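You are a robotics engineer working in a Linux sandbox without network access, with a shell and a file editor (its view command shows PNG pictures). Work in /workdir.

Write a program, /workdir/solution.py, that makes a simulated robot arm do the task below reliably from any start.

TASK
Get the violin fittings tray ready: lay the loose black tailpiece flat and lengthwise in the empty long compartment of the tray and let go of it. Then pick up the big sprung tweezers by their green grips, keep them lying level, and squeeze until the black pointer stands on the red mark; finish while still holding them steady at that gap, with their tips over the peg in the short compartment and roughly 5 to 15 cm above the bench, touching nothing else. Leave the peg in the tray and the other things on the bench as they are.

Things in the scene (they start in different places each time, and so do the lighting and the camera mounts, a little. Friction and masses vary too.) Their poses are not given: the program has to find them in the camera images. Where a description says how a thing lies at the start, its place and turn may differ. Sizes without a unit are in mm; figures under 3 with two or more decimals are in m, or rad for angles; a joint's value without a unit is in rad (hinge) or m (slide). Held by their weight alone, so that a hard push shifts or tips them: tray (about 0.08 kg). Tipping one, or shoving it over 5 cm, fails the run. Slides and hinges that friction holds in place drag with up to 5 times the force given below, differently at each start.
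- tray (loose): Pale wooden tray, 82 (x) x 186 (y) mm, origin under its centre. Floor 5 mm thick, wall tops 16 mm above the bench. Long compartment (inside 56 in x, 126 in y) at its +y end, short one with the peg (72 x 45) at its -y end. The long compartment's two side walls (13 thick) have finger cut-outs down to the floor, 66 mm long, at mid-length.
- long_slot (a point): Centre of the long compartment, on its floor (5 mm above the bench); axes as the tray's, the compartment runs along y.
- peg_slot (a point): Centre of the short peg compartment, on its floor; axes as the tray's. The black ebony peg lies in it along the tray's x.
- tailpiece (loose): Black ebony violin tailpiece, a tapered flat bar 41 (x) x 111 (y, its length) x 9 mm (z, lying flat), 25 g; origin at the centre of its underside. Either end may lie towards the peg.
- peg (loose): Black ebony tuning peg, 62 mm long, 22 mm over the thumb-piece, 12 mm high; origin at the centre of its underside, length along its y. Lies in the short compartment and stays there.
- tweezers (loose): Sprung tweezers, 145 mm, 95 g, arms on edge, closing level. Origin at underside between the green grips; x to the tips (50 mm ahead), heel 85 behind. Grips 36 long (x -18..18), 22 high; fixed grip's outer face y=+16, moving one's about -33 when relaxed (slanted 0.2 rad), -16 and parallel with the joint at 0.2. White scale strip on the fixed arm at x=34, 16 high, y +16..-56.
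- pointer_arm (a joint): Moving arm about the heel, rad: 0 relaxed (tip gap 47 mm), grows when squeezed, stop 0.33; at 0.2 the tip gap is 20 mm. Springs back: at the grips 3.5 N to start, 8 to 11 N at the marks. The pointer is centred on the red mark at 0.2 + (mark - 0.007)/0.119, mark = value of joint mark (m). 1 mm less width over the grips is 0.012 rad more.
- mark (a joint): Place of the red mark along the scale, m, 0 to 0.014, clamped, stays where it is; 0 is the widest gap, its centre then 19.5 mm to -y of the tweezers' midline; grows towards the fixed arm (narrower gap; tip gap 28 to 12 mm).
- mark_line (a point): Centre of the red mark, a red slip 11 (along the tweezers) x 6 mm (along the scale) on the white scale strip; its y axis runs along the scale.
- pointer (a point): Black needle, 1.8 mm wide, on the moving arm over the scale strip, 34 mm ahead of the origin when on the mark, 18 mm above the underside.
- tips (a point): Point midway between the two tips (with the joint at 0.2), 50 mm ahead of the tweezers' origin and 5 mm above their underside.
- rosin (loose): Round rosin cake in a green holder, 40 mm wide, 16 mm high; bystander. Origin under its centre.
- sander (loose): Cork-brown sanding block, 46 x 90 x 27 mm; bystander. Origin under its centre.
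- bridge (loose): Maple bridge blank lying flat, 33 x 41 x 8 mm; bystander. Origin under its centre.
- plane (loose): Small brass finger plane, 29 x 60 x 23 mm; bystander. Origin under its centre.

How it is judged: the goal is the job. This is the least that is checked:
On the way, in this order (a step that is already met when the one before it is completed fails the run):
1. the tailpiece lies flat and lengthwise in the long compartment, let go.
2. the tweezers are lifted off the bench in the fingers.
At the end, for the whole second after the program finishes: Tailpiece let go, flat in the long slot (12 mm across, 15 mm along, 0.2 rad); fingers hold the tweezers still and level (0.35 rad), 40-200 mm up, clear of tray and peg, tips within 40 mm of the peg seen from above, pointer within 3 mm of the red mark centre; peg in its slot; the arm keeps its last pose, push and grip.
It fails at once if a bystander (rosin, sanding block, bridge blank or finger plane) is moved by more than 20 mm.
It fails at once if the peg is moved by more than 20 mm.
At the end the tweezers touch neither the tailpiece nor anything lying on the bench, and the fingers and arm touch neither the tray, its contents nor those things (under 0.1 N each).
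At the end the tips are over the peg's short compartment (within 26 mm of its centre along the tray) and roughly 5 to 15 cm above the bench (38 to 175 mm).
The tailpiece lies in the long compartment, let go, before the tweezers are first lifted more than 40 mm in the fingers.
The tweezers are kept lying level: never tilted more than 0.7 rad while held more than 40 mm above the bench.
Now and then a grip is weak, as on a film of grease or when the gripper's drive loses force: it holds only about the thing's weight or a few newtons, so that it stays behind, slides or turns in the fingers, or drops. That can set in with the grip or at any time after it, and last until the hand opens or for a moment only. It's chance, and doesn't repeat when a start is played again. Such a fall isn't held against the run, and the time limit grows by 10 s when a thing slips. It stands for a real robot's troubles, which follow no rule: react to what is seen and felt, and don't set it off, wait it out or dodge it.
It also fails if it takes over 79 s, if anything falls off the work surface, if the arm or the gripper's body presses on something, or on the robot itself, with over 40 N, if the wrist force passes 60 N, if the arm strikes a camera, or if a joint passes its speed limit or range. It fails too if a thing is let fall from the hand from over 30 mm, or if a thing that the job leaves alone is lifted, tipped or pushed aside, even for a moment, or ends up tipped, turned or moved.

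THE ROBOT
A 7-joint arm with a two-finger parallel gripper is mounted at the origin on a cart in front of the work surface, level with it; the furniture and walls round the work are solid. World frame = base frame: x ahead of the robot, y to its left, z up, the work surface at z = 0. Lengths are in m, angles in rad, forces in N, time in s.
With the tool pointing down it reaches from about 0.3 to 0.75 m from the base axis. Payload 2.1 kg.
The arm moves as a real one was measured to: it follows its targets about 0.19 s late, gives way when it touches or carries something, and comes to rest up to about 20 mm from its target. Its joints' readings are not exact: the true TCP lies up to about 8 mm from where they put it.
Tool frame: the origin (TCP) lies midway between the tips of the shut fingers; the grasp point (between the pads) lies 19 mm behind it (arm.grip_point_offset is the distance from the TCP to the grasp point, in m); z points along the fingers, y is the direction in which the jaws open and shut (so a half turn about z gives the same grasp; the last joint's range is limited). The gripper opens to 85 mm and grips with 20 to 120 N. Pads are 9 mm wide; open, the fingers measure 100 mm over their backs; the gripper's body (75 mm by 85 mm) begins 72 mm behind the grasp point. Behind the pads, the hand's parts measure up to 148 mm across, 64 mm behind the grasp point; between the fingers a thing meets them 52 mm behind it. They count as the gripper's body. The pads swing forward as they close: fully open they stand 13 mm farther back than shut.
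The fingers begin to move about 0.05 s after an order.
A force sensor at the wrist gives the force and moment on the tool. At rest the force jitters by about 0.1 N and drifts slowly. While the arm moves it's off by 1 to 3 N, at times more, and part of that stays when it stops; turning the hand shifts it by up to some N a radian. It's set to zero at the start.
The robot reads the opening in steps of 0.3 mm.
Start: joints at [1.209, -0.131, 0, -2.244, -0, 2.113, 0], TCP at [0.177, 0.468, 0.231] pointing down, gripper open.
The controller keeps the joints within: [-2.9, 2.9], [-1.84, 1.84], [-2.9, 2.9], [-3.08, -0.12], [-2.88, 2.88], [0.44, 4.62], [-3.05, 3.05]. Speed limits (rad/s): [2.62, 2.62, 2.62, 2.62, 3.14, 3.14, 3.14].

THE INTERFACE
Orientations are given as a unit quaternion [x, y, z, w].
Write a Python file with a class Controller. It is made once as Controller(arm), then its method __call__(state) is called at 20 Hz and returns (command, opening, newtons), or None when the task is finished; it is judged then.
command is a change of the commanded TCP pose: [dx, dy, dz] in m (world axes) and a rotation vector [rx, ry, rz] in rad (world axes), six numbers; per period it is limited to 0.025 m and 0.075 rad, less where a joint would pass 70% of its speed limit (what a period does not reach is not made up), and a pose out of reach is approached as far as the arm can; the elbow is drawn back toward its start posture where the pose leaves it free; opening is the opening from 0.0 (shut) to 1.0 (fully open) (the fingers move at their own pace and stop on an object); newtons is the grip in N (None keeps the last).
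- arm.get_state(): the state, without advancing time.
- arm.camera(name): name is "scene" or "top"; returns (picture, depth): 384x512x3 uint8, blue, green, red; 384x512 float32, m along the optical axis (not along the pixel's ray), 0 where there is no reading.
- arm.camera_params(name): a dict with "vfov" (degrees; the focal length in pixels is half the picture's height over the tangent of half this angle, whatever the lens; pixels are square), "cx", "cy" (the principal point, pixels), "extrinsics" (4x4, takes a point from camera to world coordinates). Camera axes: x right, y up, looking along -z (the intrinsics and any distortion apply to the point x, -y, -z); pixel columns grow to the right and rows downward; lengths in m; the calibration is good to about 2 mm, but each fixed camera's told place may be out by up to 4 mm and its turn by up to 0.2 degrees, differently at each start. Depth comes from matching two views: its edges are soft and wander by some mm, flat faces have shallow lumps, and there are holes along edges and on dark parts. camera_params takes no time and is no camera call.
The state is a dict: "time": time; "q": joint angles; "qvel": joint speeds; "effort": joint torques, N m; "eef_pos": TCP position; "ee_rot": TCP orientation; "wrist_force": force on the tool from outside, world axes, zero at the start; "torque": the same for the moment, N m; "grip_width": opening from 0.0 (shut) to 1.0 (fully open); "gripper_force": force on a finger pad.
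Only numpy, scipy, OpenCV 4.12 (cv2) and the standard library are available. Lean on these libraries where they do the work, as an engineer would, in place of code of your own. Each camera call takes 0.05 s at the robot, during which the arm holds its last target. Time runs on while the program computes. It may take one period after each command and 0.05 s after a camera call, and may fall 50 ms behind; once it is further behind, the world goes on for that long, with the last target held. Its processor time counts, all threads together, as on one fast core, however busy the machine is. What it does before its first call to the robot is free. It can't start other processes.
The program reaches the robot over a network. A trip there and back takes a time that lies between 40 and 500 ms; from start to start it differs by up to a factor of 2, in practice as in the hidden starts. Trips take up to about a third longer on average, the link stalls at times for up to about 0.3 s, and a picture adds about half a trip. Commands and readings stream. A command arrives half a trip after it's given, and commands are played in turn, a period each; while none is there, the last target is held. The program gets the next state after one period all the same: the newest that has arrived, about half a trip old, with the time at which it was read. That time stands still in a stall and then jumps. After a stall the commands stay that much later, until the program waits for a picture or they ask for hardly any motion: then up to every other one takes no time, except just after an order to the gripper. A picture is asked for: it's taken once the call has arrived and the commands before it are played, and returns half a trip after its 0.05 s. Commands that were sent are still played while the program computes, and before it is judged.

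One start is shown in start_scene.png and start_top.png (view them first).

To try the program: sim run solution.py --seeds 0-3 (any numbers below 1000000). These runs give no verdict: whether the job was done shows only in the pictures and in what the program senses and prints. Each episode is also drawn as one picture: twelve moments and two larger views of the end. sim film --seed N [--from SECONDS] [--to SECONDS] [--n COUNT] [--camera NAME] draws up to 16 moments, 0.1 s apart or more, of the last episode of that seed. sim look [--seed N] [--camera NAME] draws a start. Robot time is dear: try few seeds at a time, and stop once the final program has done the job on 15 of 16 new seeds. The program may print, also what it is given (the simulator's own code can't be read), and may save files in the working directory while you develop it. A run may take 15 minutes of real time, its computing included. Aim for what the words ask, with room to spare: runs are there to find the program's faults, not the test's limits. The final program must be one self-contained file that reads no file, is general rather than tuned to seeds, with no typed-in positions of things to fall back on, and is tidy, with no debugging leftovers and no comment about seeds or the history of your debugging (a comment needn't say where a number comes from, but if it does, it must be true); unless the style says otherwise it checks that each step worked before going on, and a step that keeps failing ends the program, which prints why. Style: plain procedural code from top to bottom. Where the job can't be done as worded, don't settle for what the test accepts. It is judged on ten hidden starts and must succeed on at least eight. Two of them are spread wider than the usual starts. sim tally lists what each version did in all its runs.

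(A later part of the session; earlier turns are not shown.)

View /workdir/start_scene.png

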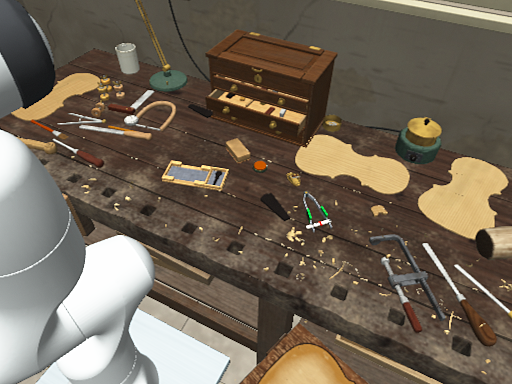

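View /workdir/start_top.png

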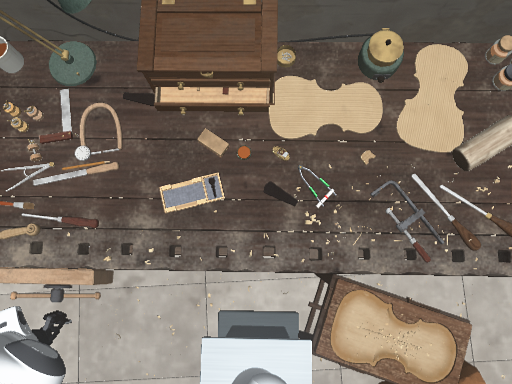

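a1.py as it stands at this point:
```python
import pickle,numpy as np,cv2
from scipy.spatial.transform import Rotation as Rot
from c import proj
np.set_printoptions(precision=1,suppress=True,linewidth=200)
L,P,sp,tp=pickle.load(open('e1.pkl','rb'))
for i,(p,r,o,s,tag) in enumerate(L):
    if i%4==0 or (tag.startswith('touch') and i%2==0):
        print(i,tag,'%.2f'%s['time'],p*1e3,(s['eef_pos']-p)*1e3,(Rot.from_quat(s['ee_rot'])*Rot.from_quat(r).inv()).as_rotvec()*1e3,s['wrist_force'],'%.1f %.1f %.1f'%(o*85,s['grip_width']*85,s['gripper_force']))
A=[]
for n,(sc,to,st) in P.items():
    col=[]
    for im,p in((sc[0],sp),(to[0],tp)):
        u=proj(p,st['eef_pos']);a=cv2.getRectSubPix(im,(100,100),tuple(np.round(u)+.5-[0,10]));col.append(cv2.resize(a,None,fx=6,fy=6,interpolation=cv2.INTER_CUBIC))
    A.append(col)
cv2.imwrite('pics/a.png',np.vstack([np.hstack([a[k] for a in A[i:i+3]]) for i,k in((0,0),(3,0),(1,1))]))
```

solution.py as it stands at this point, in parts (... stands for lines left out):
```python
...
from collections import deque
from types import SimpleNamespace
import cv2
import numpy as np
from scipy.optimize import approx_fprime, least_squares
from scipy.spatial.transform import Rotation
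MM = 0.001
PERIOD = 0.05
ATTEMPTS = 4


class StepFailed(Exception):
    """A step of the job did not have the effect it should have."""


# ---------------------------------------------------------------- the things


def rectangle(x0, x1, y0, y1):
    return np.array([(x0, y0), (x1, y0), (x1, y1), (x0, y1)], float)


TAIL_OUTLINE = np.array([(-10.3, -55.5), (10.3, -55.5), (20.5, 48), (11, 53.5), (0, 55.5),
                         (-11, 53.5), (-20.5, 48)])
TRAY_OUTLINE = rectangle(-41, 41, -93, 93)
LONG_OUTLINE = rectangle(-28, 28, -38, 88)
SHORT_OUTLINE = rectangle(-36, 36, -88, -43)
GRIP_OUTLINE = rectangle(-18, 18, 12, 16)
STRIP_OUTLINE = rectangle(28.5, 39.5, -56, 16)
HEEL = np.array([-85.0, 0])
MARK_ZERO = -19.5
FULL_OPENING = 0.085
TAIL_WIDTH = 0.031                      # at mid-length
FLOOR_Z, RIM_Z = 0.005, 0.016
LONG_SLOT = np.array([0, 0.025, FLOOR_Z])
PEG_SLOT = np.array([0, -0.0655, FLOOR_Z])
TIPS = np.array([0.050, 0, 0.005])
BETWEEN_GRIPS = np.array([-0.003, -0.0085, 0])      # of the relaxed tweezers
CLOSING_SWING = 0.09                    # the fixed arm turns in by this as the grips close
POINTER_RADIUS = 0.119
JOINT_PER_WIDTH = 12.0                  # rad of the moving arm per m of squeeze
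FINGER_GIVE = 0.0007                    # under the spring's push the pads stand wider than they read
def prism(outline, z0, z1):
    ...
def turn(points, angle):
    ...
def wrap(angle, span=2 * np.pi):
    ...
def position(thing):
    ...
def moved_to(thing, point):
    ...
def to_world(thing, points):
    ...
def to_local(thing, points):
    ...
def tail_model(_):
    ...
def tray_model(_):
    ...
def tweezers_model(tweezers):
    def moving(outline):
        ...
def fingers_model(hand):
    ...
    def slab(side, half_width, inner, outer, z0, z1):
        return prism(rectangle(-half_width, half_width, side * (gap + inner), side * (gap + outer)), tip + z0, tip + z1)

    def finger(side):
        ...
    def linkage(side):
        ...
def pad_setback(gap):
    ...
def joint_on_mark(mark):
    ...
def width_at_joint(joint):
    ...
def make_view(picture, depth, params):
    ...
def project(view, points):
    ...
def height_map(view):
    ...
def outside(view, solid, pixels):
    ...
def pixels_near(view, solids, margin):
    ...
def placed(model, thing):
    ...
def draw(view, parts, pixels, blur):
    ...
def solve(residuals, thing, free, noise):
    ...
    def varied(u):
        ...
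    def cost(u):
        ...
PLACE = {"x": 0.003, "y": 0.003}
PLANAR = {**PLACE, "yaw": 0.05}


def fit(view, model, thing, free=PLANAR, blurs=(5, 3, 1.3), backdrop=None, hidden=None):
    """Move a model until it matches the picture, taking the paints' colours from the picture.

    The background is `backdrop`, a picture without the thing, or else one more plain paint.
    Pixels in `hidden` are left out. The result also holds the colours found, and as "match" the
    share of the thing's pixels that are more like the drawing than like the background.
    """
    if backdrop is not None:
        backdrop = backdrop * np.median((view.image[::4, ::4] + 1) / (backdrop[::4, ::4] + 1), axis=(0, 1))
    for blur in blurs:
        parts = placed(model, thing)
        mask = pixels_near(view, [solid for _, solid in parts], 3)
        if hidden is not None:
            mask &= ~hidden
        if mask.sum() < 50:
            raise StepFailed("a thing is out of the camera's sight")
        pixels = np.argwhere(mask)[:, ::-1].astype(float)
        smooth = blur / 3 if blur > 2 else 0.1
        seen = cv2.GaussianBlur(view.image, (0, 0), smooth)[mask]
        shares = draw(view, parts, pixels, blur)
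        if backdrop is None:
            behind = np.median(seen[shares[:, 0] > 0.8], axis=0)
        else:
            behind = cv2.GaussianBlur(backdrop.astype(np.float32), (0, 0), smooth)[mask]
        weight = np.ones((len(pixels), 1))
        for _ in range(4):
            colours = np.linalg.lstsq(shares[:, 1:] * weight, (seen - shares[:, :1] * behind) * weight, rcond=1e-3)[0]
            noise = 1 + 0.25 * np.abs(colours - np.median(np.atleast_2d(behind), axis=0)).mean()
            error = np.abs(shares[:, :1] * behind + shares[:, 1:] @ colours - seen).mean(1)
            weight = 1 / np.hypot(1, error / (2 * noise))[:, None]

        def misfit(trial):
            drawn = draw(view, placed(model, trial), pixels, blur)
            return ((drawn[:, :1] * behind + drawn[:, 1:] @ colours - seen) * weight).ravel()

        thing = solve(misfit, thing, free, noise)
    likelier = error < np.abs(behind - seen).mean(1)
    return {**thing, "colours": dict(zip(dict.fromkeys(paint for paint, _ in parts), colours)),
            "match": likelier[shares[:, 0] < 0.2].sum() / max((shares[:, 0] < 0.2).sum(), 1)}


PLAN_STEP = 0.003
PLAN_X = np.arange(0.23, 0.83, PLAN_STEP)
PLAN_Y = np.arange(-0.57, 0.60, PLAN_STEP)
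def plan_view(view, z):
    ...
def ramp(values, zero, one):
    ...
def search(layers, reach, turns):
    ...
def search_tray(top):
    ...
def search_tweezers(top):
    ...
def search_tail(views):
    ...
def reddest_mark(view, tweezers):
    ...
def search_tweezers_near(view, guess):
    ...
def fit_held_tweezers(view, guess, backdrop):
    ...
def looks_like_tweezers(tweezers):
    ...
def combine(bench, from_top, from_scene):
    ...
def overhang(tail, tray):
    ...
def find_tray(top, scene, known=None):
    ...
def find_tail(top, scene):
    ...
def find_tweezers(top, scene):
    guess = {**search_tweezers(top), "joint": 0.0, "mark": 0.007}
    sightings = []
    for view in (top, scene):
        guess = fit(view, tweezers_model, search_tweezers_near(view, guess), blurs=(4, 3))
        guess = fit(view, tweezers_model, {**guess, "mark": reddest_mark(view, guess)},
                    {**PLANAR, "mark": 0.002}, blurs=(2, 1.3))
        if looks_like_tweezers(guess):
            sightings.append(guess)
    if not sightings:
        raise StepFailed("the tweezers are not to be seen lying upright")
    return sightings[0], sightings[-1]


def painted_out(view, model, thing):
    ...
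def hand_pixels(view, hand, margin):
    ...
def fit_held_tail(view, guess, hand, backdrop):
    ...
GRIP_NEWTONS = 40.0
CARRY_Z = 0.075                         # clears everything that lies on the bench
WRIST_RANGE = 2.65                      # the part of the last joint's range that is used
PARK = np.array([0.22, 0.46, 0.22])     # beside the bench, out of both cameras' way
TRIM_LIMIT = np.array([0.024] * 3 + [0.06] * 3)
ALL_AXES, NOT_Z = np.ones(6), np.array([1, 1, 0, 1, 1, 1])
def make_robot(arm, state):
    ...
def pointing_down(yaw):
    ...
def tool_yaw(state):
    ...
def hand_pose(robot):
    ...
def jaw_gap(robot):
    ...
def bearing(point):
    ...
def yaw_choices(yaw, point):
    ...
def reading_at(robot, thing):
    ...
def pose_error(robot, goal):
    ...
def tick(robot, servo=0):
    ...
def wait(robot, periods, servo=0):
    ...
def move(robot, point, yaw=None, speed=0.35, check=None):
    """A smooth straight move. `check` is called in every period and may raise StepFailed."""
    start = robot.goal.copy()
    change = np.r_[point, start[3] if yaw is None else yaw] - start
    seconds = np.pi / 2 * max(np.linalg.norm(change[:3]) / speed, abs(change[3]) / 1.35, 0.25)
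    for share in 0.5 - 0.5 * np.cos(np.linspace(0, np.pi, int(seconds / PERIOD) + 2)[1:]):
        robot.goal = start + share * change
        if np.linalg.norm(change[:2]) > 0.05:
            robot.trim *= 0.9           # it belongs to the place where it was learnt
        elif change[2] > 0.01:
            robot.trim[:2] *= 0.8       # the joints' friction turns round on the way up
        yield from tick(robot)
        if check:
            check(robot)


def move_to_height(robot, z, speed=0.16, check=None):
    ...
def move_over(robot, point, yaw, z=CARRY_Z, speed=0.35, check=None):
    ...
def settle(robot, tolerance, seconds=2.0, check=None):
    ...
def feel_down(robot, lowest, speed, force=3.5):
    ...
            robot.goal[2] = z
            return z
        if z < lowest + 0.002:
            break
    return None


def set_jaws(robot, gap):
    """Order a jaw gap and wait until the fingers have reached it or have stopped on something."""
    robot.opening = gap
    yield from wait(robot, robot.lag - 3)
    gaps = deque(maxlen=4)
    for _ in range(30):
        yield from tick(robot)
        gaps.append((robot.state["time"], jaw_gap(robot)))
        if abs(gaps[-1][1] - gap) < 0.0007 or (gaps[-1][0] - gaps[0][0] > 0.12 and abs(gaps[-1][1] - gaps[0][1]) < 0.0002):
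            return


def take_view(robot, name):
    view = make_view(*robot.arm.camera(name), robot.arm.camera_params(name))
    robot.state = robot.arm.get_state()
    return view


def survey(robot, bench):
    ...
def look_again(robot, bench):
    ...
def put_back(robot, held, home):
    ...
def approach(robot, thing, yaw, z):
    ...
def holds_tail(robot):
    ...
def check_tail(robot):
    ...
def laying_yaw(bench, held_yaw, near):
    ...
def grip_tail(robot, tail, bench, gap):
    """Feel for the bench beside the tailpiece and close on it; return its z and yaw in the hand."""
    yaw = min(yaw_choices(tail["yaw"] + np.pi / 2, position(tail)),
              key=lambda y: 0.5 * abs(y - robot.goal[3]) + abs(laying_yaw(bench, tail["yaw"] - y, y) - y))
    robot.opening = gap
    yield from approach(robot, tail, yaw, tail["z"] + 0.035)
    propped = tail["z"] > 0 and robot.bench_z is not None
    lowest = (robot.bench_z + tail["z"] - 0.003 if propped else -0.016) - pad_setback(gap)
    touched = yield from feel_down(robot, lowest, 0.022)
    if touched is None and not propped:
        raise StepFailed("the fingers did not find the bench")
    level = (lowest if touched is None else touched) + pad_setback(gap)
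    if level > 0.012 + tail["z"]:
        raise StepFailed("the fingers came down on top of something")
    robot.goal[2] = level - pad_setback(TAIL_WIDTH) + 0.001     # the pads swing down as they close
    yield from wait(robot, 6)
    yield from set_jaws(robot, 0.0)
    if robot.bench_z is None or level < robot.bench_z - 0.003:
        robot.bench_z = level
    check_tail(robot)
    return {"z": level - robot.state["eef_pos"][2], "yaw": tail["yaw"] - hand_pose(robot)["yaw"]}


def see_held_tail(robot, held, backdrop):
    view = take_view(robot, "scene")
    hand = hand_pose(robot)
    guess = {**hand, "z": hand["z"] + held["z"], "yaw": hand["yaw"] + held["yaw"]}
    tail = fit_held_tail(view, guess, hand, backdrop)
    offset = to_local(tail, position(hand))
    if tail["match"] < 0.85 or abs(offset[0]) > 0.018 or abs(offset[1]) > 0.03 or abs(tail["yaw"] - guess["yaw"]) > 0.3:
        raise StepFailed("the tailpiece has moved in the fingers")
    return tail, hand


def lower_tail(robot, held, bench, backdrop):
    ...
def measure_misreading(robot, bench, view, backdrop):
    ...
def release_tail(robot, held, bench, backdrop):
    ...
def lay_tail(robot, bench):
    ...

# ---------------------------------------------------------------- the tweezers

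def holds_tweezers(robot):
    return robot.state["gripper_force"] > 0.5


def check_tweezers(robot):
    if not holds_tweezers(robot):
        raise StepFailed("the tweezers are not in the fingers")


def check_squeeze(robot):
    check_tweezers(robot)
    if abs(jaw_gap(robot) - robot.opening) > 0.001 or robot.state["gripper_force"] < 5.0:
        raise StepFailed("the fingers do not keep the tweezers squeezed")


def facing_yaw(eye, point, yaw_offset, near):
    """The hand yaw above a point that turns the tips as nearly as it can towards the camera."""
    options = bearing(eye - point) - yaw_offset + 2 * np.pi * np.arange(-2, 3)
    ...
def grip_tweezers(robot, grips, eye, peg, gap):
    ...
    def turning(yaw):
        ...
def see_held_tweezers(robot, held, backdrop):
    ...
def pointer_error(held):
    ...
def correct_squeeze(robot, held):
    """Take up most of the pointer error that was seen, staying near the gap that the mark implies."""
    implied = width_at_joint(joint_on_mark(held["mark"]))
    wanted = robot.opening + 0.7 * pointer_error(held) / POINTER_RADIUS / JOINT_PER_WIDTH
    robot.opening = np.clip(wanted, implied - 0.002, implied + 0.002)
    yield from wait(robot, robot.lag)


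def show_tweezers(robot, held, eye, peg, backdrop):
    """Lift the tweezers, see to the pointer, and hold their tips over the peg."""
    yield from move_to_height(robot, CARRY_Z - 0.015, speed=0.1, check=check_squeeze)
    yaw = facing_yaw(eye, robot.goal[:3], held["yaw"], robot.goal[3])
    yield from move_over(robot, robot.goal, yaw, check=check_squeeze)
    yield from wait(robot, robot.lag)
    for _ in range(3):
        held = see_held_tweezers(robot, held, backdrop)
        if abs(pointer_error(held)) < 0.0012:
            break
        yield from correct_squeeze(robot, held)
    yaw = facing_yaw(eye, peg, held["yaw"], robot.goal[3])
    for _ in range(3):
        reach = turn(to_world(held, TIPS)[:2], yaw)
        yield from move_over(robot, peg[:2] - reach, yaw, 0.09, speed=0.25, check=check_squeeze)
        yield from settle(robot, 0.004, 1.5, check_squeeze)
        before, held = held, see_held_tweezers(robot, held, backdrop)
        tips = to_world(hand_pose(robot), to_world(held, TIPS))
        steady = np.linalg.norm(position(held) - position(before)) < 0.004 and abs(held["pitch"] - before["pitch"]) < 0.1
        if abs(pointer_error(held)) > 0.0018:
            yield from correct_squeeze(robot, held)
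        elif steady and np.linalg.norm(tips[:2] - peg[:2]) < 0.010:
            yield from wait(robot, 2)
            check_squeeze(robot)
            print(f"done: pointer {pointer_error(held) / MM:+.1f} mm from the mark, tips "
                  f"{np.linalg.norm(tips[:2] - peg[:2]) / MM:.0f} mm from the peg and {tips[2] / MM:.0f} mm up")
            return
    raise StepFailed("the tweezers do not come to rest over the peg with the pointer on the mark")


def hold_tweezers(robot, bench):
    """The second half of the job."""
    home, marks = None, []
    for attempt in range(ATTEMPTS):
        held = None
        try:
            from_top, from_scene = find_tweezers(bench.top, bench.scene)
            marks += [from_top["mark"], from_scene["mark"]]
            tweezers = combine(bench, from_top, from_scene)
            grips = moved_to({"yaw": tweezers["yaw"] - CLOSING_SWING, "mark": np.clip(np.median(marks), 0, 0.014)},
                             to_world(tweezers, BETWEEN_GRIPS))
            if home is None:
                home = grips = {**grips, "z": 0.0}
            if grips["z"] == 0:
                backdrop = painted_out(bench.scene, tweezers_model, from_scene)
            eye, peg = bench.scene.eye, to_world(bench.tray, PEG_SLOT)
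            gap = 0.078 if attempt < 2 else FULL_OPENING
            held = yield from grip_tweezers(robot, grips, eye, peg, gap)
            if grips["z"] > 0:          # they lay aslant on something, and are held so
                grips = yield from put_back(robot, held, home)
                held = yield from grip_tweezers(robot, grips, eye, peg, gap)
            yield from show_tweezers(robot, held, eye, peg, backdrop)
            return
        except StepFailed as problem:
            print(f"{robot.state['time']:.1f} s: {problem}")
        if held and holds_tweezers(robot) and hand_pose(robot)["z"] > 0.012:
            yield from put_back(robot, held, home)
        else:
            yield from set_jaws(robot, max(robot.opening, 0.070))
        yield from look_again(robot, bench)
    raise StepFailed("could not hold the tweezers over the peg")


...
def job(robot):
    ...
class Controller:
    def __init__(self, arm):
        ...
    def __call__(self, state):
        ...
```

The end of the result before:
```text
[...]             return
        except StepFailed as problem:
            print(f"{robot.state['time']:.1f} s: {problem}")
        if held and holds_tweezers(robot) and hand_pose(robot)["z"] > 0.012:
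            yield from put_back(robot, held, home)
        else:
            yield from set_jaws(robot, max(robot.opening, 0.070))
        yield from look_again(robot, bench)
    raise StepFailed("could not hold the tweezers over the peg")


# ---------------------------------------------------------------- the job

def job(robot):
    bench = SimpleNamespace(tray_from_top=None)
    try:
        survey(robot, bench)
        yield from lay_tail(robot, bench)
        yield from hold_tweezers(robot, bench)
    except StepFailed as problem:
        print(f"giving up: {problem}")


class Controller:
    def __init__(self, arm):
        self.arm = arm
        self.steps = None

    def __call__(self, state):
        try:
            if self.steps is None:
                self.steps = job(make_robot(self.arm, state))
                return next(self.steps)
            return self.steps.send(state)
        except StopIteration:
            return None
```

```bash
cd /workdir; python3 - <<'E'
import pickle,numpy as np
np.set_printoptions(precision=2,suppress=True,linewidth=220)
L,F=pickle.load(open('d/run24.pkl','rb'))
last=None
for l in L:
    s=l[3];k=(round(s['grip_width']*85),round(s['gripper_force']/3))
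    if k!=last and s['gripper_force']>0: print('%.2f'%s['time'],l[4][:40],'%.1f %.1f %.1f'%(l[2]*1e3,s['grip_width']*85,s['gripper_force']),'z %.0f'%(s['eef_pos'][2]*1e3))
    last=k
for s in (24,1,23,26):
    L,F=pickle.load(open(f'd/run{s}.pkl','rb'))
    l=max(L,key=lambda l:np.max(abs(l[3]['qvel'])/[2.62,2.62,2.62,2.62,3.14,3.14,3.14]));print(l[4],l[3]['qvel'])
E
```

```text
9.35 feel_down<feel_down<grip_tail<lay_tail 62.0 61.9 4.6 z -3
9.40 wait<grip_tail<lay_tail 62.0 61.9 4.4 z -3
9.45 wait<grip_tail<lay_tail 62.0 61.9 4.6 z -3
9.75 wait<set_jaws<grip_tail<lay_tail 0.0 61.9 2.0 z -3
10.10 wait<set_jaws<grip_tail<lay_tail 0.0 46.4 2.9 z -0
10.15 set_jaws<grip_tail<lay_tail 0.0 38.6 0.8 z 1
10.20 set_jaws<grip_tail<lay_tail 0.0 31.1 5.9 z 2
10.25 set_jaws<grip_tail<lay_tail 0.0 28.8 40.4 z 2
16.00 wait<drop<lower_tail<lay_tail 60.0 30.1 17.3 z 27
28.37 wait<set_jaws<grip_tail<lay_tail 0.0 46.0 0.5 z 12
28.42 set_jaws<grip_tail<lay_tail 0.0 38.6 0.2 z 12
28.47 set_jaws<grip_tail<lay_tail 0.0 32.1 40.2 z 12
34.82 wait<set_jaws<put_back<lay_tail 70.0 33.5 14.3 z 6
48.29 feel_down<feel_down<grip_tail<lay_tail 75.0 75.1 3.6 z -7
48.64 wait<set_jaws<grip_tail<lay_tail 0.0 75.1 4.8 z -7
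48.69 wait<set_jaws<grip_tail<lay_tail 0.0 75.1 2.1 z -7
49.14 set_jaws<grip_tail<lay_tail 0.0 44.3 1.2 z -0
49.19 set_jaws<grip_tail<lay_tail 0.0 36.9 0.0 z 1
49.24 set_jaws<grip_tail<lay_tail 0.0 29.8 34.3 z 2
49.29 set_jaws<grip_tail<lay_tail 0.0 29.1 39.8 z 3
58.42 feel_down<feel_down<lower_tail<lower_tai 0.0 29.1 44.4 z 7
58.47 wait<release_tail<lay_tail 0.0 29.1 41.9 z 7
58.87 wait<set_jaws<release_tail<lay_tail 47.1 29.1 40.1 z 7
59.02 wait<set_jaws<release_tail<lay_tail 47.1 30.8 16.4 z 7
69.29 grip_tweezers<hold_tweezers 48.0 60.9 0.0 z 5
69.34 grip_tweezers<hold_tweezers 46.0 58.9 0.1 z 5
69.39 grip_tweezers<hold_tweezers 44.0 56.9 0.4 z 5
69.44 grip_tweezers<hold_tweezers 42.0 54.8 0.2 z 5
69.49 grip_tweezers<hold_tweezers 40.0 52.8 0.5 z 5
69.54 grip_tweezers<hold_tweezers 38.0 50.8 0.1 z 6
69.59 grip_tweezers<hold_tweezers 36.0 48.7 0.6 z 5
69.64 grip_tweezers<hold_tweezers 34.0 47.0 5.5 z 6
69.69 wait<set_jaws<grip_tweezers<hold_tweezer 32.7 45.0 6.2 z 6
69.74 wait<set_jaws<grip_tweezers<hold_tweezer 32.7 43.0 7.2 z 6
69.79 wait<set_jaws<grip_tweezers<hold_tweezer 32.7 40.9 8.0 z 7
69.84 wait<set_jaws<grip_tweezers<hold_tweezer 32.7 38.9 8.8 z 7
69.89 wait<set_jaws<grip_tweezers<hold_tweezer 32.7 36.9 9.5 z 7
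69.94 wait<set_jaws<grip_tweezers<hold_tweezer 32.7 35.2 10.2 z 7
69.99 wait<set_jaws<grip_tweezers<hold_tweezer 32.7 33.5 10.4 z 7
70.04 wait<set_jaws<grip_tweezers<hold_tweezer 32.7 32.8 9.9 z 8
move<move_over<lower_tail<lower_tail<lay_tail [ 0.46 -0.    0.18  0.03 -0.08 -0.    2.02]
move<move_over<lower_tail<lay_tail [ 0.55  0.21 -0.03  0.36 -0.   -0.16  1.8 ]
move<move_over<lower_tail<lower_tail<lay_tail [ 0.48 -0.08  0.   -0.1  -0.   -0.    1.76]
move<move_over<lower_tail<lower_tail<lay_tail [ 0.46  0.32  0.    0.51 -0.   -0.21  1.74]
```

```bash
cd /workdir; python3 - <<'E'
s=open('solution.py').read()
def rep(a,b):
    global s
    assert s.count(a)==1,a
    s=s.replace(a,b)
a=s.index('def set_jaws');b=s.index('def take_view')
s=s[:a]+'''def set_jaws(robot, gap):
    """Order a jaw gap and wait until the fingers have reached it or have closed firmly on something."""
    robot.opening = gap
    for _ in range(robot.lag + 24):
        yield from tick(robot)
        gripping = jaw_gap(robot) > gap and robot.state["gripper_force"] > 0.8 * GRIP_NEWTONS
        if gripping or abs(jaw_gap(robot) - gap) < 0.0006:
            return


'''+s[b:]
rep('''    seconds = np.pi / 2 * max(np.linalg.norm(change[:3]) / speed, abs(change[3]) / 1.35, 0.25)''','''    wrist_turn = change[3] - bearing(point) + bearing(start)
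    seconds = np.pi / 2 * max(np.linalg.norm(change[:3]) / speed, abs(change[3]) / 1.35, abs(wrist_turn) / 1.7, 0.25)''')
rep('''    robot.opening = np.clip(wanted, implied - 0.002, implied + 0.002)
    yield from wait(robot, robot.lag)''','''    yield from set_jaws(robot, np.clip(wanted, implied - 0.002, implied + 0.002))
    yield from wait(robot, 3)''')
rep('''def check_tweezers(robot):
    if not holds_tweezers(robot):
        raise StepFailed("the tweezers are not in the fingers")


def check_squeeze(robot):
    check_tweezers(robot)
''','''def check_squeeze(robot):
    if not holds_tweezers(robot):
        raise StepFailed("the tweezers are not in the fingers")
''')
rep('''    yield from set_jaws(robot, 0.0)
''','''    yield from set_jaws(robot, 0.0)
    yield from wait(robot, 3)
''')
rep('''    if tail["match"] < 0.85 or abs(offset[0]) > 0.018 or abs(offset[1]) > 0.03 or abs(tail["yaw"] - guess["yaw"]) > 0.3:
''','''    if tail["match"] < 0.85 or np.any(np.abs(offset[:2]) > [0.018, 0.03]) or abs(tail["yaw"] - guess["yaw"]) > 0.3:
''')
rep('''        steady = np.linalg.norm(position(held) - position(before)) < 0.004 and abs(held["pitch"] - before["pitch"]) < 0.1
''','''        slid = np.linalg.norm(position(held) - position(before))
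        steady = slid < 0.004 and abs(held["pitch"] - before["pitch"]) < 0.1
''')
rep('''        return prism(rectangle(-half_width, half_width, side * (gap + inner), side * (gap + outer)), tip + z0, tip + z1)''','''        outline = rectangle(-half_width, half_width, side * (gap + inner), side * (gap + outer))
        return prism(outline, tip + z0, tip + z1)''')
rep("or else one more plain paint.","or else one plain colour.")
rep('''        from_top, from_scene = find_tweezers(bench.top, bench.scene)''','''        from_top, from_scene = find_tweezers(bench.top, bench.scene)''')
rep('''    if not sightings:
        raise StepFailed("the tweezers are not to be seen lying upright")
    return sightings[0], sightings[-1]''','''    if not sightings:
        raise StepFailed("the tweezers are not to be seen lying upright")
    return sightings[0], sightings[-1]''')
rep('the things\n\n\ndef rect','the things\n\ndef rect')
open('solution.py','w').write(s)
E
awk 'length>120' solution.py; sed -n 338,650p solution.py
```

```text
        dark[red > 1.9] = 0.4                                   # shavings may lie over anything
        dark[(heights < -0.012) | (heights > 0.045)] = 0
        darkness = darkness + dark / len(views)
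    return search([(darkness, [(1.8, TAIL_OUTLINE), (-1.8, TAIL_OUTLINE * [1.9, 1.25])])], 0.076, 48)


def reddest_mark(view, tweezers):
    """The place along the scale where the picture is reddest."""
    marks = np.arange(-2, 16.5, 0.5)
    points = np.array([(x, MARK_ZERO + mark, 16) for x in (31, 34, 37) for mark in marks]) * MM
    uv = project(view, to_world(tweezers, points)).reshape(3, -1, 2).astype(np.float32)
    colours = cv2.remap(view.image, uv, None, cv2.INTER_LINEAR).mean(0)
    return marks[np.argmax(colours[:, 2] - colours[:, 1])] * MM


def search_tweezers_near(view, guess):
    """Shift a guess, by up to 24 mm each way, to where the green grips and the white strip are."""
    blue, green, red = cv2.split(view.image)
    spread = 85 * (0.2 - guess["joint"])
    cues = [(ramp(green - np.maximum(blue, red), 10, 70),
             [(x, y, 22) for x in range(-16, 17, 4) for y in (14, -14 - spread)]),
            (ramp(np.minimum(blue, red), 140, 220), [(34, y, 16) for y in range(-53, 14, 4)])]
    shifts = np.mgrid[-24:25:1.5, -24:25:1.5, 0:1].reshape(3, -1).T * MM
    score = 0
    for feature, points in cues:
        uv = project(view, to_world(guess, np.array(points) * MM) + shifts[:, None]).astype(np.float32)
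        score = score + cv2.remap(feature, uv, None, cv2.INTER_LINEAR).mean(1)
    return moved_to(guess, position(guess) + shifts[np.argmax(score)])


def fit_held_tweezers(view, guess, backdrop):
    tweezers = search_tweezers_near(view, guess)
    strip = pixels_near(view, [to_world(tweezers, prism(STRIP_OUTLINE, 16, 16))], 1)
    black_hand = (view.image.max(2) < 0.5 * np.median(view.image.max(2))) & ~strip
    tweezers = fit(view, tweezers_model, tweezers, PLANAR, (3,), backdrop, black_hand)
    return fit(view, tweezers_model, tweezers, {**PLANAR, "pitch": 0.05, "joint": 0.02}, (2, 1.3), backdrop, black_hand)


def looks_like_tweezers(tweezers):
    colours = tweezers["colours"]
    return colours["green"][1] > colours["green"][[0, 2]].max() + 30 and colours["white"].min() > 120


def combine(bench, from_top, from_scene):
    """One pose from the two cameras' sightings of a thing, both made as if it lay on the bench.

    If it lies on something else, the sightings differ by more than those of the tray do."""
    slopes = [(view.eye - position(seen))[:2] / view.eye[2]
              for view, seen in ((bench.top, from_top), (bench.scene, from_scene))]
    parallax = slopes[0] - slopes[1]
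    apart = (position(from_scene) - position(from_top) - position(bench.tray) + position(bench.tray_from_top))[:2]
    z = apart @ parallax / (parallax @ parallax)
    z = min(z, 0.03) if z > 0.005 else 0.0
    place = (position(from_top) + position(from_scene))[:2] / 2 + z * np.mean(slopes, axis=0)
    return moved_to({**from_top, "yaw": (from_top["yaw"] + from_scene["yaw"]) / 2}, [*place, z])


def overhang(tail, tray):
    """How far the tailpiece's outline sticks out of the long compartment (negative if inside)."""
    corners = to_local(tray, to_world(tail, prism(TAIL_OUTLINE, 0, 0)))[:, :2]
    return max((LONG_OUTLINE[0] * MM - corners).max(), (corners - LONG_OUTLINE[2] * MM).max())


def find_tray(top, scene, known=None):
    """The tray as the top camera and as the scene camera see it."""
    guess = known or search_tray(top)
    if guess["score"] < 0.5:
        raise StepFailed("the tray is not to be seen")
    from_top = fit(top, tray_model, guess)
    return from_top, fit(scene, tray_model, from_top)


def find_tail(top, scene):
    guess = search_tail([top, scene])
    if guess["score"] < 0.35:
        raise StepFailed("the tailpiece is not to be seen")
    return fit(top, tail_model, guess), fit(scene, tail_model, guess, blurs=(7, 5, 3, 1.3))


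def find_tweezers(top, scene):
    guess = {**search_tweezers(top), "joint": 0.0, "mark": 0.007}
    sightings = []
    for view in (top, scene):
        guess = fit(view, tweezers_model, search_tweezers_near(view, guess), blurs=(4, 3))
        guess = fit(view, tweezers_model, {**guess, "mark": reddest_mark(view, guess)},
                    {**PLANAR, "mark": 0.002}, blurs=(2, 1.3))
        if looks_like_tweezers(guess):
            sightings.append(guess)
    if not sightings:
        raise StepFailed("the tweezers are not to be seen lying upright")
    return sightings[0], sightings[-1]


def painted_out(view, model, thing):
    """The picture with the thing replaced by the bench around it."""
    mask = pixels_near(view, [solid for _, solid in placed(model, thing)], 2)
    return cv2.inpaint(view.image.astype(np.uint8), mask.astype(np.uint8), 3, cv2.INPAINT_TELEA).astype(np.float32)


def hand_pixels(view, hand, margin):
    """The pixels that the gripper or the arm may cover while it holds the tailpiece."""
    gap = TAIL_WIDTH / MM / 2
    solids = [prism(rectangle(-38, 38, -43, 43), 88, 170)]
    for side in (-1, 1):
        solids.append(prism(rectangle(-8, 8, side * gap, side * (gap + 9)), 2, 42))
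        solids.append(np.vstack([prism(rectangle(-14, 14, side * gap, side * (gap + 20)), 42, 42),
                                 prism(rectangle(-18, 18, side * 5, side * 68), 80, 100)]))
    return pixels_near(view, [to_world(hand, solid) for solid in solids], margin) | (height_map(view) > 0.2)


def fit_held_tail(view, guess, hand, backdrop):
    """Find its place with a generous mask for the hand, and then its turn with a close one."""
    tail = fit(view, tail_model, guess, PLACE, (7, 5, 3, 2), backdrop, hand_pixels(view, hand, 3))
    astride = moved_to(hand, to_world(tail, to_local(tail, position(hand)) * [0, 0.6, 1]))
    return fit(view, tail_model, tail, PLANAR, (2, 1.3), backdrop, hand_pixels(view, astride, 1))


# ---------------------------------------------------------------- moving

GRIP_NEWTONS = 40.0
CARRY_Z = 0.075                         # clears everything that lies on the bench
WRIST_RANGE = 2.65                      # the part of the last joint's range that is used
PARK = np.array([0.22, 0.46, 0.22])     # beside the bench, out of both cameras' way
TRIM_LIMIT = np.array([0.024] * 3 + [0.06] * 3)
ALL_AXES, NOT_Z = np.ones(6), np.array([1, 1, 0, 1, 1, 1])


def make_robot(arm, state):
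    robot = SimpleNamespace(
        arm=arm, state=state, opening=FULL_OPENING, forces=deque(maxlen=6),
        sent_position=np.array(state["eef_pos"]), sent_turn=Rotation.from_quat(state["ee_rot"]),
        goal=np.r_[state["eef_pos"], tool_yaw(state)],  # x, y, z and yaw that the TCP should read
        trim=np.zeros(6),               # added to the goal to get the arm there
        lag=12,                         # periods from a command to the reading of its effect
        bench_z=None,                   # the TCP's z reading at the bench, once it has been felt
        misreading=np.zeros(2))         # true TCP less its reading: outwards and to the left
    robot.goals = deque([robot.goal.copy()] * 40, maxlen=40)
    return robot


def pointing_down(yaw):
    return Rotation.from_euler("ZX", [yaw, np.pi])


def tool_yaw(state):
    x_axis = Rotation.from_quat(state["ee_rot"]).apply([1, 0, 0])
    return np.arctan2(x_axis[1], x_axis[0])


def hand_pose(robot):
    """Where the hand is, with z counted from the bench and yaw in the goal's turn."""
    x, y, z = robot.state["eef_pos"]
    return {"x": x, "y": y, "z": z - (robot.bench_z or 0.0),
            "yaw": robot.goal[3] + wrap(tool_yaw(robot.state) - robot.goal[3])}


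def jaw_gap(robot):
    return robot.state["grip_width"] * FULL_OPENING


def bearing(point):
    return np.arctan2(point[1], point[0])


def yaw_choices(yaw, point):
    """The yaws, half turns apart, that the wrist can reach above a point."""
    return [yaw + k * np.pi for k in range(-5, 6) if abs(yaw + k * np.pi - bearing(point)) < WRIST_RANGE]


def reading_at(robot, thing):
    """What the TCP's x and y read when it is truly above the thing."""
    return position(thing)[:2] - turn(robot.misreading, bearing(position(thing)))


def pose_error(robot, goal):
    turn_error = pointing_down(goal[3]) * Rotation.from_quat(robot.state["ee_rot"]).inv()
    return np.r_[goal[:3] - robot.state["eef_pos"], turn_error.as_rotvec()]


def tick(robot, servo=0):
    """One period. On the `servo` axes the trim integrates the error, allowing for the lag."""
    error = np.clip(pose_error(robot, robot.goals[-robot.lag]), -TRIM_LIMIT / 3, TRIM_LIMIT / 3)
    robot.trim = np.clip(robot.trim + servo * error * 0.7 / robot.lag, -TRIM_LIMIT, TRIM_LIMIT)
    robot.goals.append(robot.goal.copy())
    shift = robot.goal[:3] + robot.trim[:3] - robot.sent_position
    spin = (Rotation.from_rotvec(robot.trim[3:]) * pointing_down(robot.goal[3]) * robot.sent_turn.inv()).as_rotvec()
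    shift *= 0.024 / max(np.linalg.norm(shift), 0.024)
    spin *= 0.072 / max(np.linalg.norm(spin), 0.072)
    robot.sent_position = robot.sent_position + shift
    robot.sent_turn = Rotation.from_rotvec(spin) * robot.sent_turn
    robot.state = yield np.r_[shift, spin], robot.opening / FULL_OPENING, GRIP_NEWTONS
    robot.forces.append(robot.state["wrist_force"][2])


def wait(robot, periods, servo=0):
    for _ in range(periods):
        yield from tick(robot, servo)


def move(robot, point, yaw=None, speed=0.35, check=None):
    """A smooth straight move. `check` is called in every period and may raise StepFailed."""
    start = robot.goal.copy()
    change = np.r_[point, start[3] if yaw is None else yaw] - start
    wrist_turn = change[3] - bearing(point) + bearing(start)
    seconds = np.pi / 2 * max(np.linalg.norm(change[:3]) / speed, abs(change[3]) / 1.35, abs(wrist_turn) / 1.7, 0.25)
    for share in 0.5 - 0.5 * np.cos(np.linspace(0, np.pi, int(seconds / PERIOD) + 2)[1:]):
        robot.goal = start + share * change
        if np.linalg.norm(change[:2]) > 0.05:
            robot.trim *= 0.9           # it belongs to the place where it was learnt
        elif change[2] > 0.01:
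            robot.trim[:2] *= 0.8       # the joints' friction turns round on the way up
        yield from tick(robot)
        if check:
            check(robot)


def move_to_height(robot, z, speed=0.16, check=None):
    yield from move(robot, [*robot.goal[:2], z + (robot.bench_z or 0.0)], speed=speed, check=check)


def move_over(robot, point, yaw, z=CARRY_Z, speed=0.35, check=None):
    yield from move(robot, [*point[:2], z + (robot.bench_z or 0.0)], yaw, speed, check)


def settle(robot, tolerance, seconds=2.0, check=None):
    """Let the arm catch up with its goal, then trim until it stands within the tolerance."""
    yield from wait(robot, robot.lag)
    for _ in range(int(seconds / PERIOD)):
        error = pose_error(robot, robot.goal)
        if check:
            check(robot)
        if (np.linalg.norm(error[:2]) < tolerance and abs(error[2]) < 2 * tolerance
                and np.abs(robot.state["qvel"]).max() < 0.03):
            return
        yield from tick(robot, ALL_AXES)


def feel_down(robot, lowest, speed, force=3.5):
    """Go down until something is felt and return the TCP's z reading there, or None if the
    TCP gets down to the reading `lowest` first."""
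    rest = np.median(robot.forces)
    for _ in range(int(max(robot.goal[2] - lowest, 0) / speed / PERIOD) + robot.lag + 20):
        robot.goal[2] = max(robot.goal[2] - speed * PERIOD, lowest)
        yield from tick(robot, ALL_AXES if robot.goals[-robot.lag][2] <= lowest else NOT_Z)
        z = robot.state["eef_pos"][2]
        if robot.forces[-1] > rest + force:
            robot.goal[2] = z
            return z
        if z < lowest + 0.002:
            break
    return None


def set_jaws(robot, gap):
    """Order a jaw gap and wait until the fingers have reached it or have closed firmly on something."""
    robot.opening = gap
    for _ in range(robot.lag + 24):
        yield from tick(robot)
        gripping = jaw_gap(robot) > gap and robot.state["gripper_force"] > 0.8 * GRIP_NEWTONS
        if gripping or abs(jaw_gap(robot) - gap) < 0.0006:
            return


def take_view(robot, name):
    view = make_view(*robot.arm.camera(name), robot.arm.camera_params(name))
    robot.state = robot.arm.get_state()
    return view


def survey(robot, bench):
    """Take both cameras' clear views of the bench and find the tray in them.

    The time that a picture takes also tells how late the arm answers."""
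    bench.top = take_view(robot, "top")
    before = robot.state["time"]
    bench.scene = take_view(robot, "scene")
    trip = np.clip((robot.state["time"] - before - 0.05) / 1.5, 0.1, 0.5)
    robot.lag = round((trip + 0.33) / PERIOD)
    bench.tray_from_top, bench.tray = find_tray(bench.top, bench.scene, bench.tray_from_top)


def look_again(robot, bench):
    yield from move_to_height(robot, 0.11)
    yield from move(robot, PARK, np.clip(robot.goal[3], -0.8, 2.8), speed=0.45)
    yield from wait(robot, 6)
    survey(robot, bench)


def put_back(robot, held, home):
    """Lay a badly held thing on the clear place where it first lay; return how it lies there."""
    same_way = home["yaw"] - held["yaw"]
    yaw = min(yaw_choices(same_way, position(home)),
              key=lambda y: abs(y - robot.goal[3]) + 2 * abs(wrap(y - same_way)))
    yield from move_to_height(robot, CARRY_Z - 0.01)
    yield from move_over(robot, reading_at(robot, home), yaw, CARRY_Z - 0.01, speed=0.3)
    yield from move_to_height(robot, 0.04, speed=0.1)
    yield from wait(robot, robot.lag // 2)
    yield from feel_down(robot, robot.bench_z + 0.002, 0.03, force=7.0)
    yield from set_jaws(robot, 0.070)
    return {**home, "yaw": yaw + held["yaw"]}


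def approach(robot, thing, yaw, z):
    """Bring the open hand down to z above a thing and line it up there."""
    if hand_pose(robot)["z"] < 0.05:
        yield from move_to_height(robot, CARRY_Z)
    yield from move_over(robot, reading_at(robot, thing), yaw, 0.09)
    yield from move_to_height(robot, z - pad_setback(robot.opening), speed=0.12)
    yield from settle(robot, 0.003, 1.2)


# ---------------------------------------------------------------- the tailpiece
```

```bash
cd /workdir; python3 - <<'E'
s=open('solution.py').read()
s=s.replace('''def wait(robot, periods, servo=0):
    for _ in range(periods):
        yield from tick(robot, servo)''','''def wait(robot, periods):
    for _ in range(periods):
        yield from tick(robot)''').replace('tolerance, seconds=2.0, check','tolerance, seconds, check')
open('solution.py','w').write(s)
E
sim run solution.py --seeds 100-107
```

```text
seed 100: ran (43.63 s, 1.33 s of it while the program computed)
  peaks (forces smoothed over 0.04 s; joint_speed as a share of its limit): {'wrist_N': 12.15, 'joint_speed': 0.41}
  printed:
    done: pointer +0.1 mm from the mark, tips 3 mm from the peg and 92 mm up
seed 101: ran (46.43 s, 1.39 s of it while the program computed)
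  peaks (forces smoothed over 0.04 s; joint_speed as a share of its limit): {'wrist_N': 11.96, 'joint_speed': 0.43}
  printed:
    done: pointer +0.1 mm from the mark, tips 1 mm from the peg and 90 mm up
seed 102: ran (44.57 s, 1.35 s of it while the program computed)
  peaks (forces smoothed over 0.04 s; joint_speed as a share of its limit): {'wrist_N': 9.22, 'joint_speed': 0.41}
  printed:
    done: pointer +0.0 mm from the mark, tips 1 mm from the peg and 93 mm up
seed 103: ran (44.16 s, 1.43 s of it while the program computed)
  peaks (forces smoothed over 0.04 s; joint_speed as a share of its limit): {'wrist_N': 8.56, 'joint_speed': 0.42}
  printed:
    done: pointer +0.1 mm from the mark, tips 4 mm from the peg and 92 mm up
seed 104: ran (44.48 s, 1.3 s of it while the program computed)
  peaks (forces smoothed over 0.04 s; joint_speed as a share of its limit): {'wrist_N': 13.23, 'joint_speed': 0.4}
  printed:
    done: pointer +0.1 mm from the mark, tips 4 mm from the peg and 90 mm up
seed 105: ran (43.68 s, 1.43 s of it while the program computed)
  peaks (forces smoothed over 0.04 s; joint_speed as a share of its limit): {'wrist_N': 14.01, 'joint_speed': 0.37}
  printed:
    done: pointer +1.1 mm from the mark, tips 4 mm from the peg and 88 mm up
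seed 106: ran (45.46 s, 1.32 s of it while the program computed)
  peaks (forces smoothed over 0.04 s; joint_speed as a share of its limit): {'wrist_N': 10.84, 'joint_speed': 0.55}
  printed:
    done: pointer -0.4 mm from the mark, tips 1 mm from the peg and 90 mm up
seed 107: ran (43.17 s, 1.32 s of it while the program computed)
  peaks (forces smoothed over 0.04 s; joint_speed as a share of its limit): {'wrist_N': 15.93, 'joint_speed': 0.42}
  printed:
    done: pointer +0.7 mm from the mark, tips 5 mm from the peg and 86 mm up
seed 100 drawn, picture: /workdir/pics/film_75_100.png
seed 101 drawn, picture: /workdir/pics/film_75_101.png
seed 102 drawn, picture: /workdir/pics/film_75_102.png
seed 103 drawn, picture: /workdir/pics/film_75_103.png
seed 104 drawn, picture: /workdir/pics/film_75_104.png
seed 105 drawn, picture: /workdir/pics/film_75_105.png
seed 106 drawn, picture: /workdir/pics/film_75_106.png
seed 107 drawn, picture: /workdir/pics/film_75_107.png
8 run
```

```bash
cd /workdir; sim run solution.py --seeds 108-115; python3 - <<'E'
import cv2,glob,numpy as np
F=sorted(glob.glob('pics/film_*_1[01][0-9].png'),key=lambda f:f[-7:])
A=[];B=[]
for f in F:
    im=cv2.imread(f);a=cv2.resize(im[675+110:675+290,600+110:600+390],None,fx=1.7,fy=1.7,interpolation=cv2.INTER_CUBIC)
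    a=(255*(a/255)**.75).astype('u1');cv2.putText(a,f[-7:-4],(4,16),0,.6,(0,255,255));A.append(a)
cv2.imwrite('pics/a.png',np.vstack([np.hstack(A[i:i+4]) for i in range(0,16,4)]))
E
```

View /workdir/pics/a.png

```text
seed 108: ran (41.72 s, 1.37 s of it while the program computed)
  peaks (forces smoothed over 0.04 s; joint_speed as a share of its limit): {'wrist_N': 12.74, 'joint_speed': 0.54}
  printed:
    done: pointer +0.5 mm from the mark, tips 4 mm from the peg and 87 mm up
seed 109: ran (41.83 s, 1.35 s of it while the program computed)
  peaks (forces smoothed over 0.04 s; joint_speed as a share of its limit): {'wrist_N': 13.32, 'joint_speed': 0.42}
  printed:
    done: pointer -0.1 mm from the mark, tips 3 mm from the peg and 91 mm up
seed 110: ran (38.47 s, 1.27 s of it while the program computed)
  peaks (forces smoothed over 0.04 s; joint_speed as a share of its limit): {'wrist_N': 14.22, 'joint_speed': 0.55}
  printed:
    done: pointer -0.0 mm from the mark, tips 4 mm from the peg and 85 mm up
seed 111: ran (37.88 s, 1.4 s of it while the program computed)
  peaks (forces smoothed over 0.04 s; joint_speed as a share of its limit): {'wrist_N': 13.64, 'joint_speed': 0.41}
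  printed:
    done: pointer +0.1 mm from the mark, tips 4 mm from the peg and 86 mm up
seed 112: ran (44.76 s, 1.37 s of it while the program computed)
  peaks (forces smoothed over 0.04 s; joint_speed as a share of its limit): {'wrist_N': 11.27, 'joint_speed': 0.5}
  printed:
    done: pointer +0.1 mm from the mark, tips 3 mm from the peg and 91 mm up
seed 113: ran (40.64 s, 1.38 s of it while the program computed)
  peaks (forces smoothed over 0.04 s; joint_speed as a share of its limit): {'wrist_N': 15.66, 'joint_speed': 0.4}
  printed:
    done: pointer -0.3 mm from the mark, tips 3 mm from the peg and 90 mm up
seed 114: ran (46.53 s, 1.57 s of it while the program computed)
  peaks (forces smoothed over 0.04 s; joint_speed as a share of its limit): {'wrist_N': 16.07, 'joint_speed': 0.57}
  printed:
    done: pointer +0.7 mm from the mark, tips 3 mm from the peg and 91 mm up
seed 115: ran (35.85 s, 1.36 s of it while the program computed)
  peaks (forces smoothed over 0.04 s; joint_speed as a share of its limit): {'wrist_N': 12.28, 'joint_speed': 0.44}
  printed:
    done: pointer +0.5 mm from the mark, tips 4 mm from the peg and 86 mm up
seed 108 drawn, picture: /workdir/pics/film_83_108.png
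seed 109 drawn, picture: /workdir/pics/film_83_109.png
seed 110 drawn, picture: /workdir/pics/film_83_110.png
seed 111 drawn, picture: /workdir/pics/film_83_111.png
seed 112 drawn, picture: /workdir/pics/film_83_112.png
seed 113 drawn, picture: /workdir/pics/film_83_113.png
seed 114 drawn, picture: /workdir/pics/film_83_114.png
seed 115 drawn, picture: /workdir/pics/film_83_115.png
8 run
```

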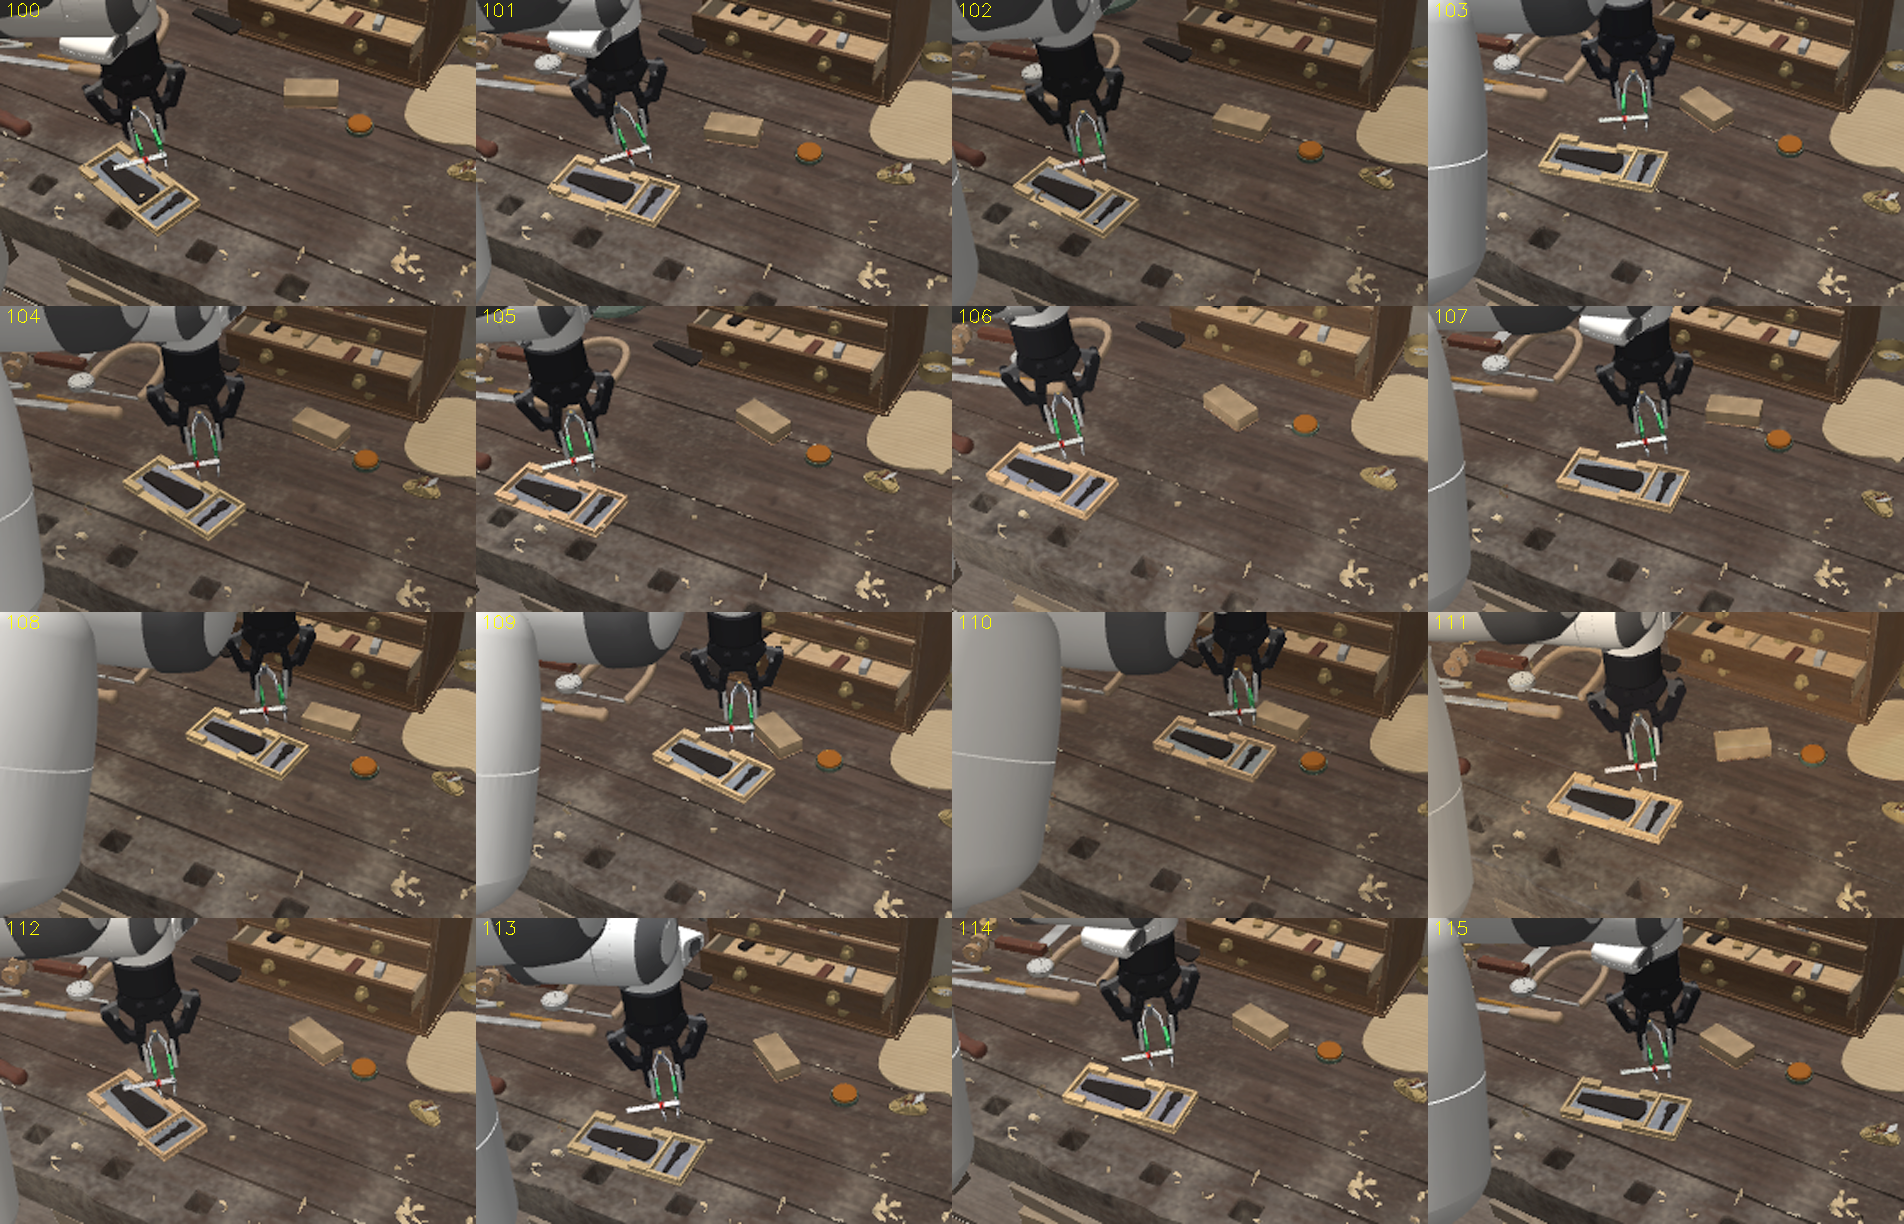

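```bash
cd /workdir; sim tally; grep -nE "seed|pickle|open\(|debug" solution.py; wc -l solution.py
```

```text
versions 1-4: 36 runs
version 5, dev.py: 4 runs, on seeds 2-5; peak wrist force 17 N, highest fall 0 mm, largest shift of a thing to be left alone 1 mm
version 6, dev.py: 10 runs, on seeds 6-15; peak wrist force 16 N, highest fall 0 mm, largest shift of a thing to be left alone 2 mm
version 7, dev.py: 8 runs, on seeds 14,16-22; peak wrist force 17 N, highest fall 0 mm, largest shift of a thing to be left alone 1 mm
version 8, dev.py: 1 runs, on seeds 23; peak wrist force 11 N, highest fall 8 mm, largest shift of a thing to be left alone 1 mm
version 9, dev.py: 1 runs, on seeds 24; peak wrist force 14 N, highest fall 3 mm, largest shift of a thing to be left alone 3 mm
version 10, dev.py: 1 runs, on seeds 25; peak wrist force 12 N, highest fall 10 mm, largest shift of a thing to be left alone 1 mm
version 11, dev.py: 1 runs, on seeds 26; peak wrist force 8 N, highest fall 5 mm, largest shift of a thing to be left alone 7 mm
version 12, dev.py: 1 runs, on seeds 24; peak wrist force 14 N, highest fall 5 mm, largest shift of a thing to be left alone 4 mm
version 13, dev.py: 1 runs, on seeds 26; peak wrist force 8 N, highest fall 3 mm, largest shift of a thing to be left alone 2 mm
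version 14, dev.py: 2 runs, on seeds 27-28; peak wrist force 14 N, highest fall 0 mm, largest shift of a thing to be left alone 1 mm
version 15, dev.py: 1 runs, on seeds 24; peak wrist force 14 N, highest fall 3 mm, largest shift of a thing to be left alone 3 mm
version 16, solution.py as it stands: 16 runs, on seeds 100-115; peak wrist force 16 N, highest fall 0 mm, largest shift of a thing to be left alone 2 mm
942 solution.py
```

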